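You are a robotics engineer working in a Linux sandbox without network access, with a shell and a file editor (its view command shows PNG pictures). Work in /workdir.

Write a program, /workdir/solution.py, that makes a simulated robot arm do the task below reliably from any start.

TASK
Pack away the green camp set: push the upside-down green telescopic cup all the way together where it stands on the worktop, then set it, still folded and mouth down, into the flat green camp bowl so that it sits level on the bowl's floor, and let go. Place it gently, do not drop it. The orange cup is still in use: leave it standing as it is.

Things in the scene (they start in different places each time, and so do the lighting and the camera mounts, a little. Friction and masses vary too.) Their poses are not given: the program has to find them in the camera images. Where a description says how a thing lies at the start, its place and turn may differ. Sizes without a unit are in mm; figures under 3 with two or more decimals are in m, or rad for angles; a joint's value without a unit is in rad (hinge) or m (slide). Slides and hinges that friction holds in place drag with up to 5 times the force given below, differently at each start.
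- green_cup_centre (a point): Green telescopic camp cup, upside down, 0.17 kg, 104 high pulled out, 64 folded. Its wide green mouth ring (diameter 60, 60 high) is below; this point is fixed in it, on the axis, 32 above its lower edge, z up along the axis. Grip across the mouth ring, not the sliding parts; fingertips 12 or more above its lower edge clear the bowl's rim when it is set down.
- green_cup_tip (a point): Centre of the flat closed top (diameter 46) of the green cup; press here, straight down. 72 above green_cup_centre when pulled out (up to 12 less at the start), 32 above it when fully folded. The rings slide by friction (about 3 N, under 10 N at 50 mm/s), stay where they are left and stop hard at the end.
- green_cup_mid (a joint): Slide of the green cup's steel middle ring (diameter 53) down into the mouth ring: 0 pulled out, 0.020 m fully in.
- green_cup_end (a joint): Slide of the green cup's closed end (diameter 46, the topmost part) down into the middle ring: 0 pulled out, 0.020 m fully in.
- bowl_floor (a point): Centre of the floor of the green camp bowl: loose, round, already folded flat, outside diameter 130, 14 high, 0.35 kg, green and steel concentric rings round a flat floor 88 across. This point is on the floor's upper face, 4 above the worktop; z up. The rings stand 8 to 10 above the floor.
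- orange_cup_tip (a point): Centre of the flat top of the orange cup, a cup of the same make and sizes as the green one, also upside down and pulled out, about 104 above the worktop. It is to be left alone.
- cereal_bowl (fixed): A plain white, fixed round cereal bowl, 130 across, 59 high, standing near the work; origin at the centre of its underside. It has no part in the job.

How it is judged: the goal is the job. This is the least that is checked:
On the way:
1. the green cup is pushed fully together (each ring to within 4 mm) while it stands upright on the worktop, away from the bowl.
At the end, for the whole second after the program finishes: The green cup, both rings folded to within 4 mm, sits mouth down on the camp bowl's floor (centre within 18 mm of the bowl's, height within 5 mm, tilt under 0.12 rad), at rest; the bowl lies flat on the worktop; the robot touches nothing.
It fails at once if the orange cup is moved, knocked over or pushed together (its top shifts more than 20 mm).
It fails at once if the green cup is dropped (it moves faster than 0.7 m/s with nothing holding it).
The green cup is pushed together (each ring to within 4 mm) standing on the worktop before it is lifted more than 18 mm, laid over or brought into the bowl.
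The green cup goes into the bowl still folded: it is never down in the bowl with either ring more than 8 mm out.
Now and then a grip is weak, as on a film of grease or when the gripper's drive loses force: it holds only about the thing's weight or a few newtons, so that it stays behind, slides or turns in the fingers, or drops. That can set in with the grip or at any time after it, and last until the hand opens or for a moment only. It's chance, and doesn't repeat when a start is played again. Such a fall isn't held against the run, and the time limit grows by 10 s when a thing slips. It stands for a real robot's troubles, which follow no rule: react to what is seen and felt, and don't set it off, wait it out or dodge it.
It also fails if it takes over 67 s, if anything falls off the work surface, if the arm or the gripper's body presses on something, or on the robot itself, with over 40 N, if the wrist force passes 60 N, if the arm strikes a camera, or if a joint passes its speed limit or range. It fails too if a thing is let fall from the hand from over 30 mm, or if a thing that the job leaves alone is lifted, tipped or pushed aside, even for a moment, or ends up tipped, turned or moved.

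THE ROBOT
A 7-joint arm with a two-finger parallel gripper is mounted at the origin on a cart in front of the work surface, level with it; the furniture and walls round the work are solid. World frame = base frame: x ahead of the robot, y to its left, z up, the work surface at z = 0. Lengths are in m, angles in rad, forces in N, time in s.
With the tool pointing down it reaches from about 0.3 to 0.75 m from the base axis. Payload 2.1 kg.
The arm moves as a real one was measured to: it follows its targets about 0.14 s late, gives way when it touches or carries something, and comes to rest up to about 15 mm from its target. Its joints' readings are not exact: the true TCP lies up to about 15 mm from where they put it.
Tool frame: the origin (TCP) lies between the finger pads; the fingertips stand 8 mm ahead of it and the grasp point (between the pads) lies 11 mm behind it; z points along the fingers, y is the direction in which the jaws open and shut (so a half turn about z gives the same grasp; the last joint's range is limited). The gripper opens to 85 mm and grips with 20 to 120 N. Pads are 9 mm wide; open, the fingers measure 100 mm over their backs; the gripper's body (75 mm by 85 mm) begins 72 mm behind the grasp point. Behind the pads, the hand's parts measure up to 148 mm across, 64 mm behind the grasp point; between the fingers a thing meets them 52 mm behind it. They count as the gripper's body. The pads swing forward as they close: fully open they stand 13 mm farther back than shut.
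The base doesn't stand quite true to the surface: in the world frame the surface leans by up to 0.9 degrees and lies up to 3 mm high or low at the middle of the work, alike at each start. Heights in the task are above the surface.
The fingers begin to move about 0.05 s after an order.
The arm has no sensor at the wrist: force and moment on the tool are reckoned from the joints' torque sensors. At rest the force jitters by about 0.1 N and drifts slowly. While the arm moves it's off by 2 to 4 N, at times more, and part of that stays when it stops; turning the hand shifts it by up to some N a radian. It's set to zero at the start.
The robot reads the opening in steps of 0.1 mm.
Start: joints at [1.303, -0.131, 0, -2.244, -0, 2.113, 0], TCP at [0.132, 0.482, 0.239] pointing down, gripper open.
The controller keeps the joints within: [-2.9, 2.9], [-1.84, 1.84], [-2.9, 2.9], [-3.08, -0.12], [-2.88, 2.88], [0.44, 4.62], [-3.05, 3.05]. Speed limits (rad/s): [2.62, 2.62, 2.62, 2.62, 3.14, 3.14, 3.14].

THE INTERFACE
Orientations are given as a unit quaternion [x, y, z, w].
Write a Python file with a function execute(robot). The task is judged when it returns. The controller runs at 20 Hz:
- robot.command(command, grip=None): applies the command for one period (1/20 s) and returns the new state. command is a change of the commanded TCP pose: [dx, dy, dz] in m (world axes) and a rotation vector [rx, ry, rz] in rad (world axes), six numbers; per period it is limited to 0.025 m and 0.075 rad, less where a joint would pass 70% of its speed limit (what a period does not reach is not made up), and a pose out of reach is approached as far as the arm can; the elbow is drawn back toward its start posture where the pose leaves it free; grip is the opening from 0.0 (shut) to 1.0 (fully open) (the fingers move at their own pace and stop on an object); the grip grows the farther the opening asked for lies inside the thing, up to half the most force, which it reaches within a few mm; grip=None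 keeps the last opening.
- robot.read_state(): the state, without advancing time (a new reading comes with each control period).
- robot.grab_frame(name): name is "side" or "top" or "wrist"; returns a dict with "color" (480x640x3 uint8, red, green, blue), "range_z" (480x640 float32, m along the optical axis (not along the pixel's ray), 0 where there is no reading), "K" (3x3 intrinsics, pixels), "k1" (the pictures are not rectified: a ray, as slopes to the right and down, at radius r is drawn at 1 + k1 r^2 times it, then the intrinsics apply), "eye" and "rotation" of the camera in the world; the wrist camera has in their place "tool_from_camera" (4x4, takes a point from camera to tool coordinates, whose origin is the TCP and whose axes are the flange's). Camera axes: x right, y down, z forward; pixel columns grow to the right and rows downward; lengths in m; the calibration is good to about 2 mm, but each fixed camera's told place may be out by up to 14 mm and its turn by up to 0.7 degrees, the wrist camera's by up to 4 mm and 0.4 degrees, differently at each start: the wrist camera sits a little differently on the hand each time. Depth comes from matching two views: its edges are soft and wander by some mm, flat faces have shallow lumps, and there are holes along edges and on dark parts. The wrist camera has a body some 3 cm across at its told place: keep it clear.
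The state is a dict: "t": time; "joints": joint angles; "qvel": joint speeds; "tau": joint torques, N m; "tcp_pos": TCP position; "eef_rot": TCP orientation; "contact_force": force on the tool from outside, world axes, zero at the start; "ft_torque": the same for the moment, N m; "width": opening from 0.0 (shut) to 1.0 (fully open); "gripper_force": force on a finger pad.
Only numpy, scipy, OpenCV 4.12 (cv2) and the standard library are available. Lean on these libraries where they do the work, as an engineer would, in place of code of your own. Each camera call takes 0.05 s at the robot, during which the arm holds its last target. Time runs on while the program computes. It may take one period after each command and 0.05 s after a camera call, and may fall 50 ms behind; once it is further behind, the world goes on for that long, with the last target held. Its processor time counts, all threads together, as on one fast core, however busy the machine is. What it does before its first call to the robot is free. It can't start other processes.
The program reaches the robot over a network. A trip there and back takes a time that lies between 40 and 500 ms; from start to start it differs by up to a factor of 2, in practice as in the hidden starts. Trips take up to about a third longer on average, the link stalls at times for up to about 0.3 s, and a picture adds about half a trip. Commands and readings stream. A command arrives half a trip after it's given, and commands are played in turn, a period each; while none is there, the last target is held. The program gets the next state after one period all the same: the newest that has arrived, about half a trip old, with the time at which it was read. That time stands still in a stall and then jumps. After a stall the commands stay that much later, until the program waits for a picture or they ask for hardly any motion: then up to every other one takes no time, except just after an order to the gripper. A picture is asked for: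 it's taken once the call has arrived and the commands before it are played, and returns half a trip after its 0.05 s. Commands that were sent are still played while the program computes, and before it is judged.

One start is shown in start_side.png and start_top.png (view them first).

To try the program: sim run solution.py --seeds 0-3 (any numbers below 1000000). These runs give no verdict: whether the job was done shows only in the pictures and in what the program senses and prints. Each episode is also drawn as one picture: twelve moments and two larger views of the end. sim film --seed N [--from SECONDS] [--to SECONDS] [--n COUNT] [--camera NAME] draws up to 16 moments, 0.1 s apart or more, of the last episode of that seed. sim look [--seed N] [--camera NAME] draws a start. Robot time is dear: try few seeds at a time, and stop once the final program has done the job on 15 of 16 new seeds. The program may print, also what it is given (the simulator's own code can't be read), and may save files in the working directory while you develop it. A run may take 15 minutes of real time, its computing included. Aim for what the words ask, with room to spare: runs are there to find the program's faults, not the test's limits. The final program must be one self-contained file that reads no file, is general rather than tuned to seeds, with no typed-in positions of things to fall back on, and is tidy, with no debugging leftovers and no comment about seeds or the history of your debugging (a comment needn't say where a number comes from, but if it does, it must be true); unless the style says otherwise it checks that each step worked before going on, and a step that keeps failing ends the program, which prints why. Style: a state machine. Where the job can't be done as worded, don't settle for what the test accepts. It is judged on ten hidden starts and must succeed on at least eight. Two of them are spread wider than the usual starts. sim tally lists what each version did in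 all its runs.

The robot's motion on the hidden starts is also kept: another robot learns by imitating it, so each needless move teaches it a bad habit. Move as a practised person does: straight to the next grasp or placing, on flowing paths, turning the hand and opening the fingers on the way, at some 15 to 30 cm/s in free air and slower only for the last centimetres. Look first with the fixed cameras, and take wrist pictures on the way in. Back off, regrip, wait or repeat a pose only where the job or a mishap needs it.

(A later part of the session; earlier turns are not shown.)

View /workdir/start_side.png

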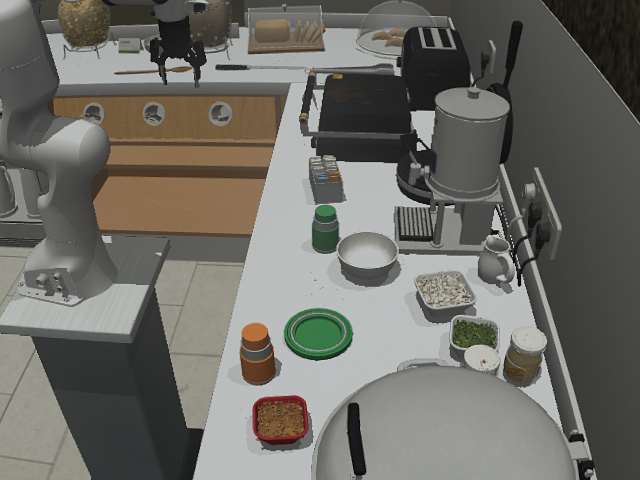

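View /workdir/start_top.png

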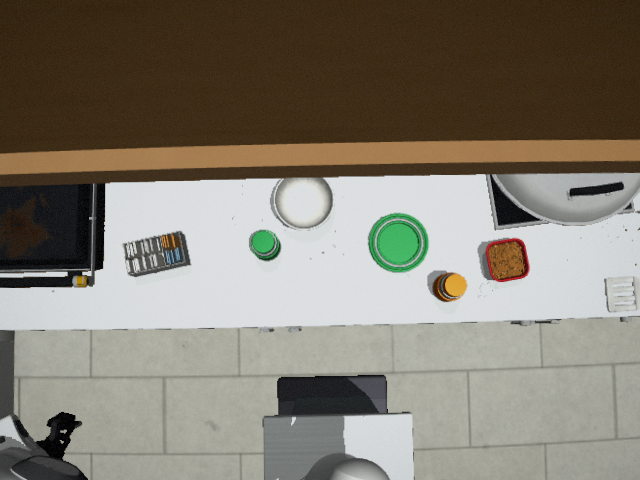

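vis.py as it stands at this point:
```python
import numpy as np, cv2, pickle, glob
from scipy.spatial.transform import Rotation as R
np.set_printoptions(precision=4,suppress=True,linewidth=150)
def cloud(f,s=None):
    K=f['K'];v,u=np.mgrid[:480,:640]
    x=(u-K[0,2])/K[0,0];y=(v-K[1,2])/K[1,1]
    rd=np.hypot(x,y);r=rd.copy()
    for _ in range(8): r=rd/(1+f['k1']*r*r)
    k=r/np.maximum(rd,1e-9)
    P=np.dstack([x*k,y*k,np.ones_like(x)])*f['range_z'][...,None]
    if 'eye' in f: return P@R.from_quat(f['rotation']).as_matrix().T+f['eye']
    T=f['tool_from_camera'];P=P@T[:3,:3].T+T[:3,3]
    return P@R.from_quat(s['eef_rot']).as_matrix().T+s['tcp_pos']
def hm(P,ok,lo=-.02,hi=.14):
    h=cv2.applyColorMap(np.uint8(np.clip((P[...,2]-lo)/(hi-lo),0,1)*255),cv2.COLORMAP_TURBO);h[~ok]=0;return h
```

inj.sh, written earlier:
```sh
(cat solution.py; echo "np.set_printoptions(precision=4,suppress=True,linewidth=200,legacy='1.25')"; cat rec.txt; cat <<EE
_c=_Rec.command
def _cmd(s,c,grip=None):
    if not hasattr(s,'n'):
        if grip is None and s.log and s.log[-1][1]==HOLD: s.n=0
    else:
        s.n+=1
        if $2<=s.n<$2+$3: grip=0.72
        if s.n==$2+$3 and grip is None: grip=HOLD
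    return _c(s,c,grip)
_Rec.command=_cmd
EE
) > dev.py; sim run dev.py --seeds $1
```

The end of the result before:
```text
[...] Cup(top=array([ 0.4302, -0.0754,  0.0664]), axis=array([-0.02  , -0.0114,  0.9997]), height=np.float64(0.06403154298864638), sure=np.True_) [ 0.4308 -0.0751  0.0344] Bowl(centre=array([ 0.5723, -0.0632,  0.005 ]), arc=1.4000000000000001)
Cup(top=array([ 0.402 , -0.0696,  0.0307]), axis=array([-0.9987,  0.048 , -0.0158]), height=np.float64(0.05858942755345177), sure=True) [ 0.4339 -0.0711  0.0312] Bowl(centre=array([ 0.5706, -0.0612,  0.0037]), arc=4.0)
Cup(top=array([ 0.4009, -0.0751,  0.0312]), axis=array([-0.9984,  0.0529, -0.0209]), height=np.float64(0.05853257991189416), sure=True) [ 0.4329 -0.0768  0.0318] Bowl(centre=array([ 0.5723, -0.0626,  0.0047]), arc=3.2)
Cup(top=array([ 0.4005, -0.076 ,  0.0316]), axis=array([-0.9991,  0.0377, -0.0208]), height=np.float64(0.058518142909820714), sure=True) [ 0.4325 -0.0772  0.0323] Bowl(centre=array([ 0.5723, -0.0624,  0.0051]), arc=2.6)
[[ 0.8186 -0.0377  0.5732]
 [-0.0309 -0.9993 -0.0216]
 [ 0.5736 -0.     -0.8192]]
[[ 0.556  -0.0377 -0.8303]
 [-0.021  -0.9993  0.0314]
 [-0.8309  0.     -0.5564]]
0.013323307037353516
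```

```bash
cd /workdir; sh inj.sh 14 14 6; sim film --seed 14 --from 12 --to 24 --n 16
```

```text
seed 14: ran (30.61 s, 0.16 s of it while the program computed)
  peaks (forces smoothed over 0.04 s; joint_speed as a share of its limit): {'wrist_N': 25.77, 'joint_speed': 0.71}
  printed:
    DBG inspect 4.0667 Cup(top=array([ 0.4265, -0.0731,  0.0963]), axis=array([-0.016 , -0.0117,  0.9998]), height=0.09449462253685535, sure=True) Bowl(centre=array([ 0.5723, -0.0603,  0.0045]), arc=2.6) off 0.14635199925575984 err [-0.0033  0.0017 -0.0026] yaw 0.1606379632376028
    DBG press 6.1167 21.902756102954143 [0.0041 0.0006 0.0009]
    DBG inspect 7.625 Cup(top=array([ 0.4303, -0.0753,  0.0664]), axis=array([-0.0161, -0.0096,  0.9998]), height=0.06403044644880365, sure=True) Bowl(centre=array([ 0.5723, -0.0634,  0.0051]), arc=1.4000000000000001) off 0.14284753537803077 err [ 0.0025  0.0035 -0.0074] yaw 0.1606379632376028
    DBG grasp 9.0083 [-0.0013  0.0001  0.002 ] 0.057459601873536305 67.27817027300262
    10.2 s: the grip gave way
    10.8 s: the cup is no longer in the fingers
    DBG inspect 12.55 Cup(top=array([ 0.403 , -0.0758,  0.0314]), axis=array([-0.9991,  0.0373, -0.0222]), height=0.05858911386505209, sure=True) Bowl(centre=array([ 0.5726, -0.0625,  0.0048]), arc=2.6) off 0.170101107564812 err [ 0.0031  0.005  -0.0042] yaw 0.1606379632376027
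    12.6 s: the cup has fallen over
    DBG grasp 14.7083 [-0.0004  0.0074  0.0373] 0.04956176814988291 0.0
    14.7 s: the fingers did not close on the mouth ring
    DBG inspect 16.7167 Cup(top=array([ 0.4026, -0.0766,  0.0306]), axis=array([-0.9986,  0.05  , -0.0156]), height=0.058594194216769174, sure=True) Bowl(centre=array([ 0.5699, -0.0652,  0.0033]), arc=4.4) off 0.1677178747945618 err [ 0.0037  0.0095 -0.0227] yaw -0.03730168860937188
    16.7 s: the cup has fallen over
    DBG grasp 18.8583 [0.0112 0.004  0.0289] 0.04876053864168619 0.0
    18.9 s: the fingers did not close on the mouth ring
    DBG inspect 20.875 Cup(top=array([ 0.4017, -0.0771,  0.0307]), axis=array([-0.9997,  0.018 , -0.014 ]), height=0.058520786306763585, sure=True) Bowl(centre=array([ 0.5684, -0.0621,  0.0031]), arc=4.4) off 0.16737389668692954 err [ 0.0191  0.0059 -0.0125] yaw -0.050001004308917844
    20.9 s: the cup has fallen over
    DBG grasp 22.9667 [ 0.0295 -0.0052  0.0216] 0.04956176814988291 0.0
    23.0 s: the fingers did not close on the mouth ring
    DBG inspect 24.8667 Cup(top=array([ 0.3989, -0.0758,  0.0279]), axis=array([-0.9985,  0.0534,  0.0086]), height=0.05849959968050419, sure=True) Bowl(centre=array([ 0.5645, -0.0617, -0.0019]), arc=4.0) off 0.16618345630978554 err [ 0.0364 -0.0097  0.0141] yaw -0.018037122958249587
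    24.9 s: the cup has ended up to one side of the hand
    DBG inspect 25.9333 Cup(top=array([ 0.4023, -0.0757,  0.0318]), axis=array([-0.9991,  0.0427, -0.0078]), height=0.05832842099783079, sure=True) Bowl(centre=array([ 0.5696, -0.0633,  0.0043]), arc=4.6000000000000005) off 0.16772357499772012 err [ 0.0387 -0.0143  0.0161] yaw -0.018037122958249583
    25.9 s: the cup has ended up to one side of the hand
    DBG inspect 27.0083 Cup(top=array([ 0.4021, -0.0764,  0.0321]), axis=array([-0.9991,  0.0407, -0.0069]), height=0.05844302158859265, sure=True) Bowl(centre=array([ 0.5693, -0.0645,  0.0045]), arc=4.2) off 0.1676131653181925 err [ 0.0376 -0.0143  0.0159] yaw -0.01803712295824958
    27.0 s: the cup has ended up to one side of the hand
    DBG inspect 28.0417 Cup(top=array([ 0.402 , -0.078 ,  0.0319]), axis=array([-0.9999,  0.0062, -0.0142]), height=0.0585236823118, sure=True) Bowl(centre=array([ 0.5689, -0.0623,  0.0044]), arc=4.2) off 0.1676399333268475 err [ 0.0389 -0.0152  0.0165] yaw -0.018037122958249576
    28.0 s: the cup has ended up to one side of the hand
    DBG inspect 29.1667 Cup(top=array([ 0.4021, -0.0766,  0.0317]), axis=array([-0.9989,  0.0444, -0.0153]), height=0.05842940485471374, sure=True) Bowl(centre=array([ 0.569 , -0.0617,  0.0044]), arc=4.4) off 0.16756711143506758 err [ 0.0399 -0.0151  0.0169] yaw -0.018037122958249573
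    29.2 s: the cup has ended up to one side of the hand
    Stopped: step 'recover' keeps failing (the cup has ended up to one side of the hand)
    /workdir/d/r1799225315378748735.pkl
seed 14 drawn, picture: /workdir/pics/film_16_14.png
1 run
picture: /workdir/pics/part_6_14.png
```

```bash
cd /workdir; python3 -c "
from vis import *
log,fr=pickle.load(open('d/r1799225315378748735.pkl','rb'))
p=np.array([0.1329, 0.4822, 0.2393])
for i,(c,g,s) in enumerate(log):
    p=p+c[:3]
    if 12.4<s['t']<15 and i%2==0: print('%.2f'%s['t'],(p*1000).round(),(s['tcp_pos']*1000).round(),c[3:].round(3),s['joints'].round(2),s['contact_force'].round())
"
```

View /workdir/pics/part_6_14.png

```text
12.62 [437. -72. 139.] [441. -67. 135.] [ 0.001 -0.022 -0.007] [-0.11 -0.12 -0.05 -2.53  0.    2.39 -0.3 ] [ 2.  1. -0.]
12.76 [437. -73. 138.] [441. -67. 135.] [ 0.002 -0.033 -0.01 ] [-0.11 -0.12 -0.05 -2.53  0.    2.39 -0.3 ] [ 2.  2. -0.]
12.82 [437. -74. 138.] [441. -67. 135.] [ 0.003 -0.043 -0.014] [-0.11 -0.12 -0.05 -2.53  0.    2.39 -0.3 ] [1. 2. 0.]
12.95 [437. -75. 136.] [445. -69. 134.] [ 0.003 -0.054 -0.017] [-0.11 -0.12 -0.05 -2.54  0.    2.43 -0.3 ] [-2.  2.  1.]
13.04 [437. -75. 133.] [449. -71. 132.] [ 0.003 -0.051 -0.016] [-0.11 -0.13 -0.05 -2.57  0.    2.49 -0.3 ] [-0.  3. -0.]
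13.14 [436. -76. 126.] [452. -72. 130.] [ 0.003 -0.053 -0.017] [-0.11 -0.15 -0.05 -2.62  0.02  2.58 -0.3 ] [-0.  1. -0.]
13.24 [436. -77. 114.] [454. -74. 129.] [ 0.002 -0.04  -0.013] [-0.11 -0.18 -0.06 -2.69  0.06  2.7  -0.32] [ 0.  5. -0.]
13.35 [436. -78. 100.] [454. -78. 128.] [ 0.001 -0.012 -0.004] [-0.1  -0.21 -0.08 -2.78  0.13  2.88 -0.36] [ 0.  5. -1.]
13.45 [436. -78.  85.] [451. -82. 126.] [0. 0. 0.] [-0.01 -0.23 -0.16 -2.87  0.23  3.05 -0.43] [ 0.  2. -0.]
13.54 [436. -78.  70.] [445. -84. 122.] [0. 0. 0.] [ 0.12 -0.23 -0.28 -2.93  0.29  3.17 -0.47] [-1.  1. -1.]
13.64 [436. -78.  55.] [441. -82. 117.] [0. 0. 0.] [ 0.29 -0.23 -0.45 -2.97  0.3   3.26 -0.48] [1. 2. 1.]
13.75 [436. -78.  45.] [438. -78. 111.] [0. 0. 0.] [ 0.48 -0.23 -0.64 -2.99  0.28  3.33 -0.48] [-1.  1.  0.]
13.84 [436. -78.  39.] [438. -75. 105.] [0. 0. 0.] [ 0.63 -0.23 -0.81 -2.99  0.24  3.36 -0.46] [-0.  0.  0.]
13.95 [436. -78.  35.] [437. -73.  97.] [0. 0. 0.] [ 0.8  -0.22 -1.02 -2.99  0.15  3.39 -0.41] [ 0.  2. -0.]
14.03 [436. -78.  35.] [436. -71.  89.] [0. 0. 0.] [ 0.93 -0.21 -1.17 -2.99  0.09  3.42 -0.37] [ 1.  2. -1.]
14.16 [436. -78.  35.] [434. -70.  78.] [0. 0. 0.] [ 1.14 -0.19 -1.4  -2.99  0.04  3.46 -0.34] [1. 3. 0.]
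14.25 [436. -78.  35.] [432. -70.  72.] [0. 0. 0.] [ 1.27 -0.19 -1.53 -2.99  0.04  3.48 -0.34] [ 0.  2. -2.]
14.34 [436. -78.  35.] [432. -68.  69.] [0. 0. 0.] [ 1.35 -0.19 -1.6  -2.99  0.04  3.49 -0.34] [ 2.  1. -1.]
14.45 [436. -78.  35.] [433. -67.  69.] [0. 0. 0.] [ 1.38 -0.19 -1.63 -2.99  0.04  3.5  -0.34] [ 1.  1. -1.]
14.55 [436. -78.  35.] [434. -67.  69.] [0. 0. 0.] [ 1.38 -0.19 -1.63 -2.99  0.05  3.5  -0.34] [-1.  1. -3.]
14.64 [436. -78.  35.] [435. -69.  69.] [0. 0. 0.] [ 1.38 -0.19 -1.63 -2.99  0.06  3.5  -0.34] [ 0.  1. -0.]
14.74 [436. -78.  35.] [434. -70.  69.] [0. 0. 0.] [ 1.38 -0.19 -1.63 -2.99  0.07  3.5  -0.35] [ 0.  1. -0.]
14.86 [436. -78.  35.] [434. -72.  69.] [0. 0. 0.] [ 1.39 -0.19 -1.63 -2.99  0.08  3.5  -0.36] [ 0.  2. -1.]
14.95 [436. -78.  36.] [434. -72.  69.] [0. 0. 0.] [ 1.39 -0.19 -1.63 -2.99  0.09  3.5  -0.37] [-0.  2. -0.]
```

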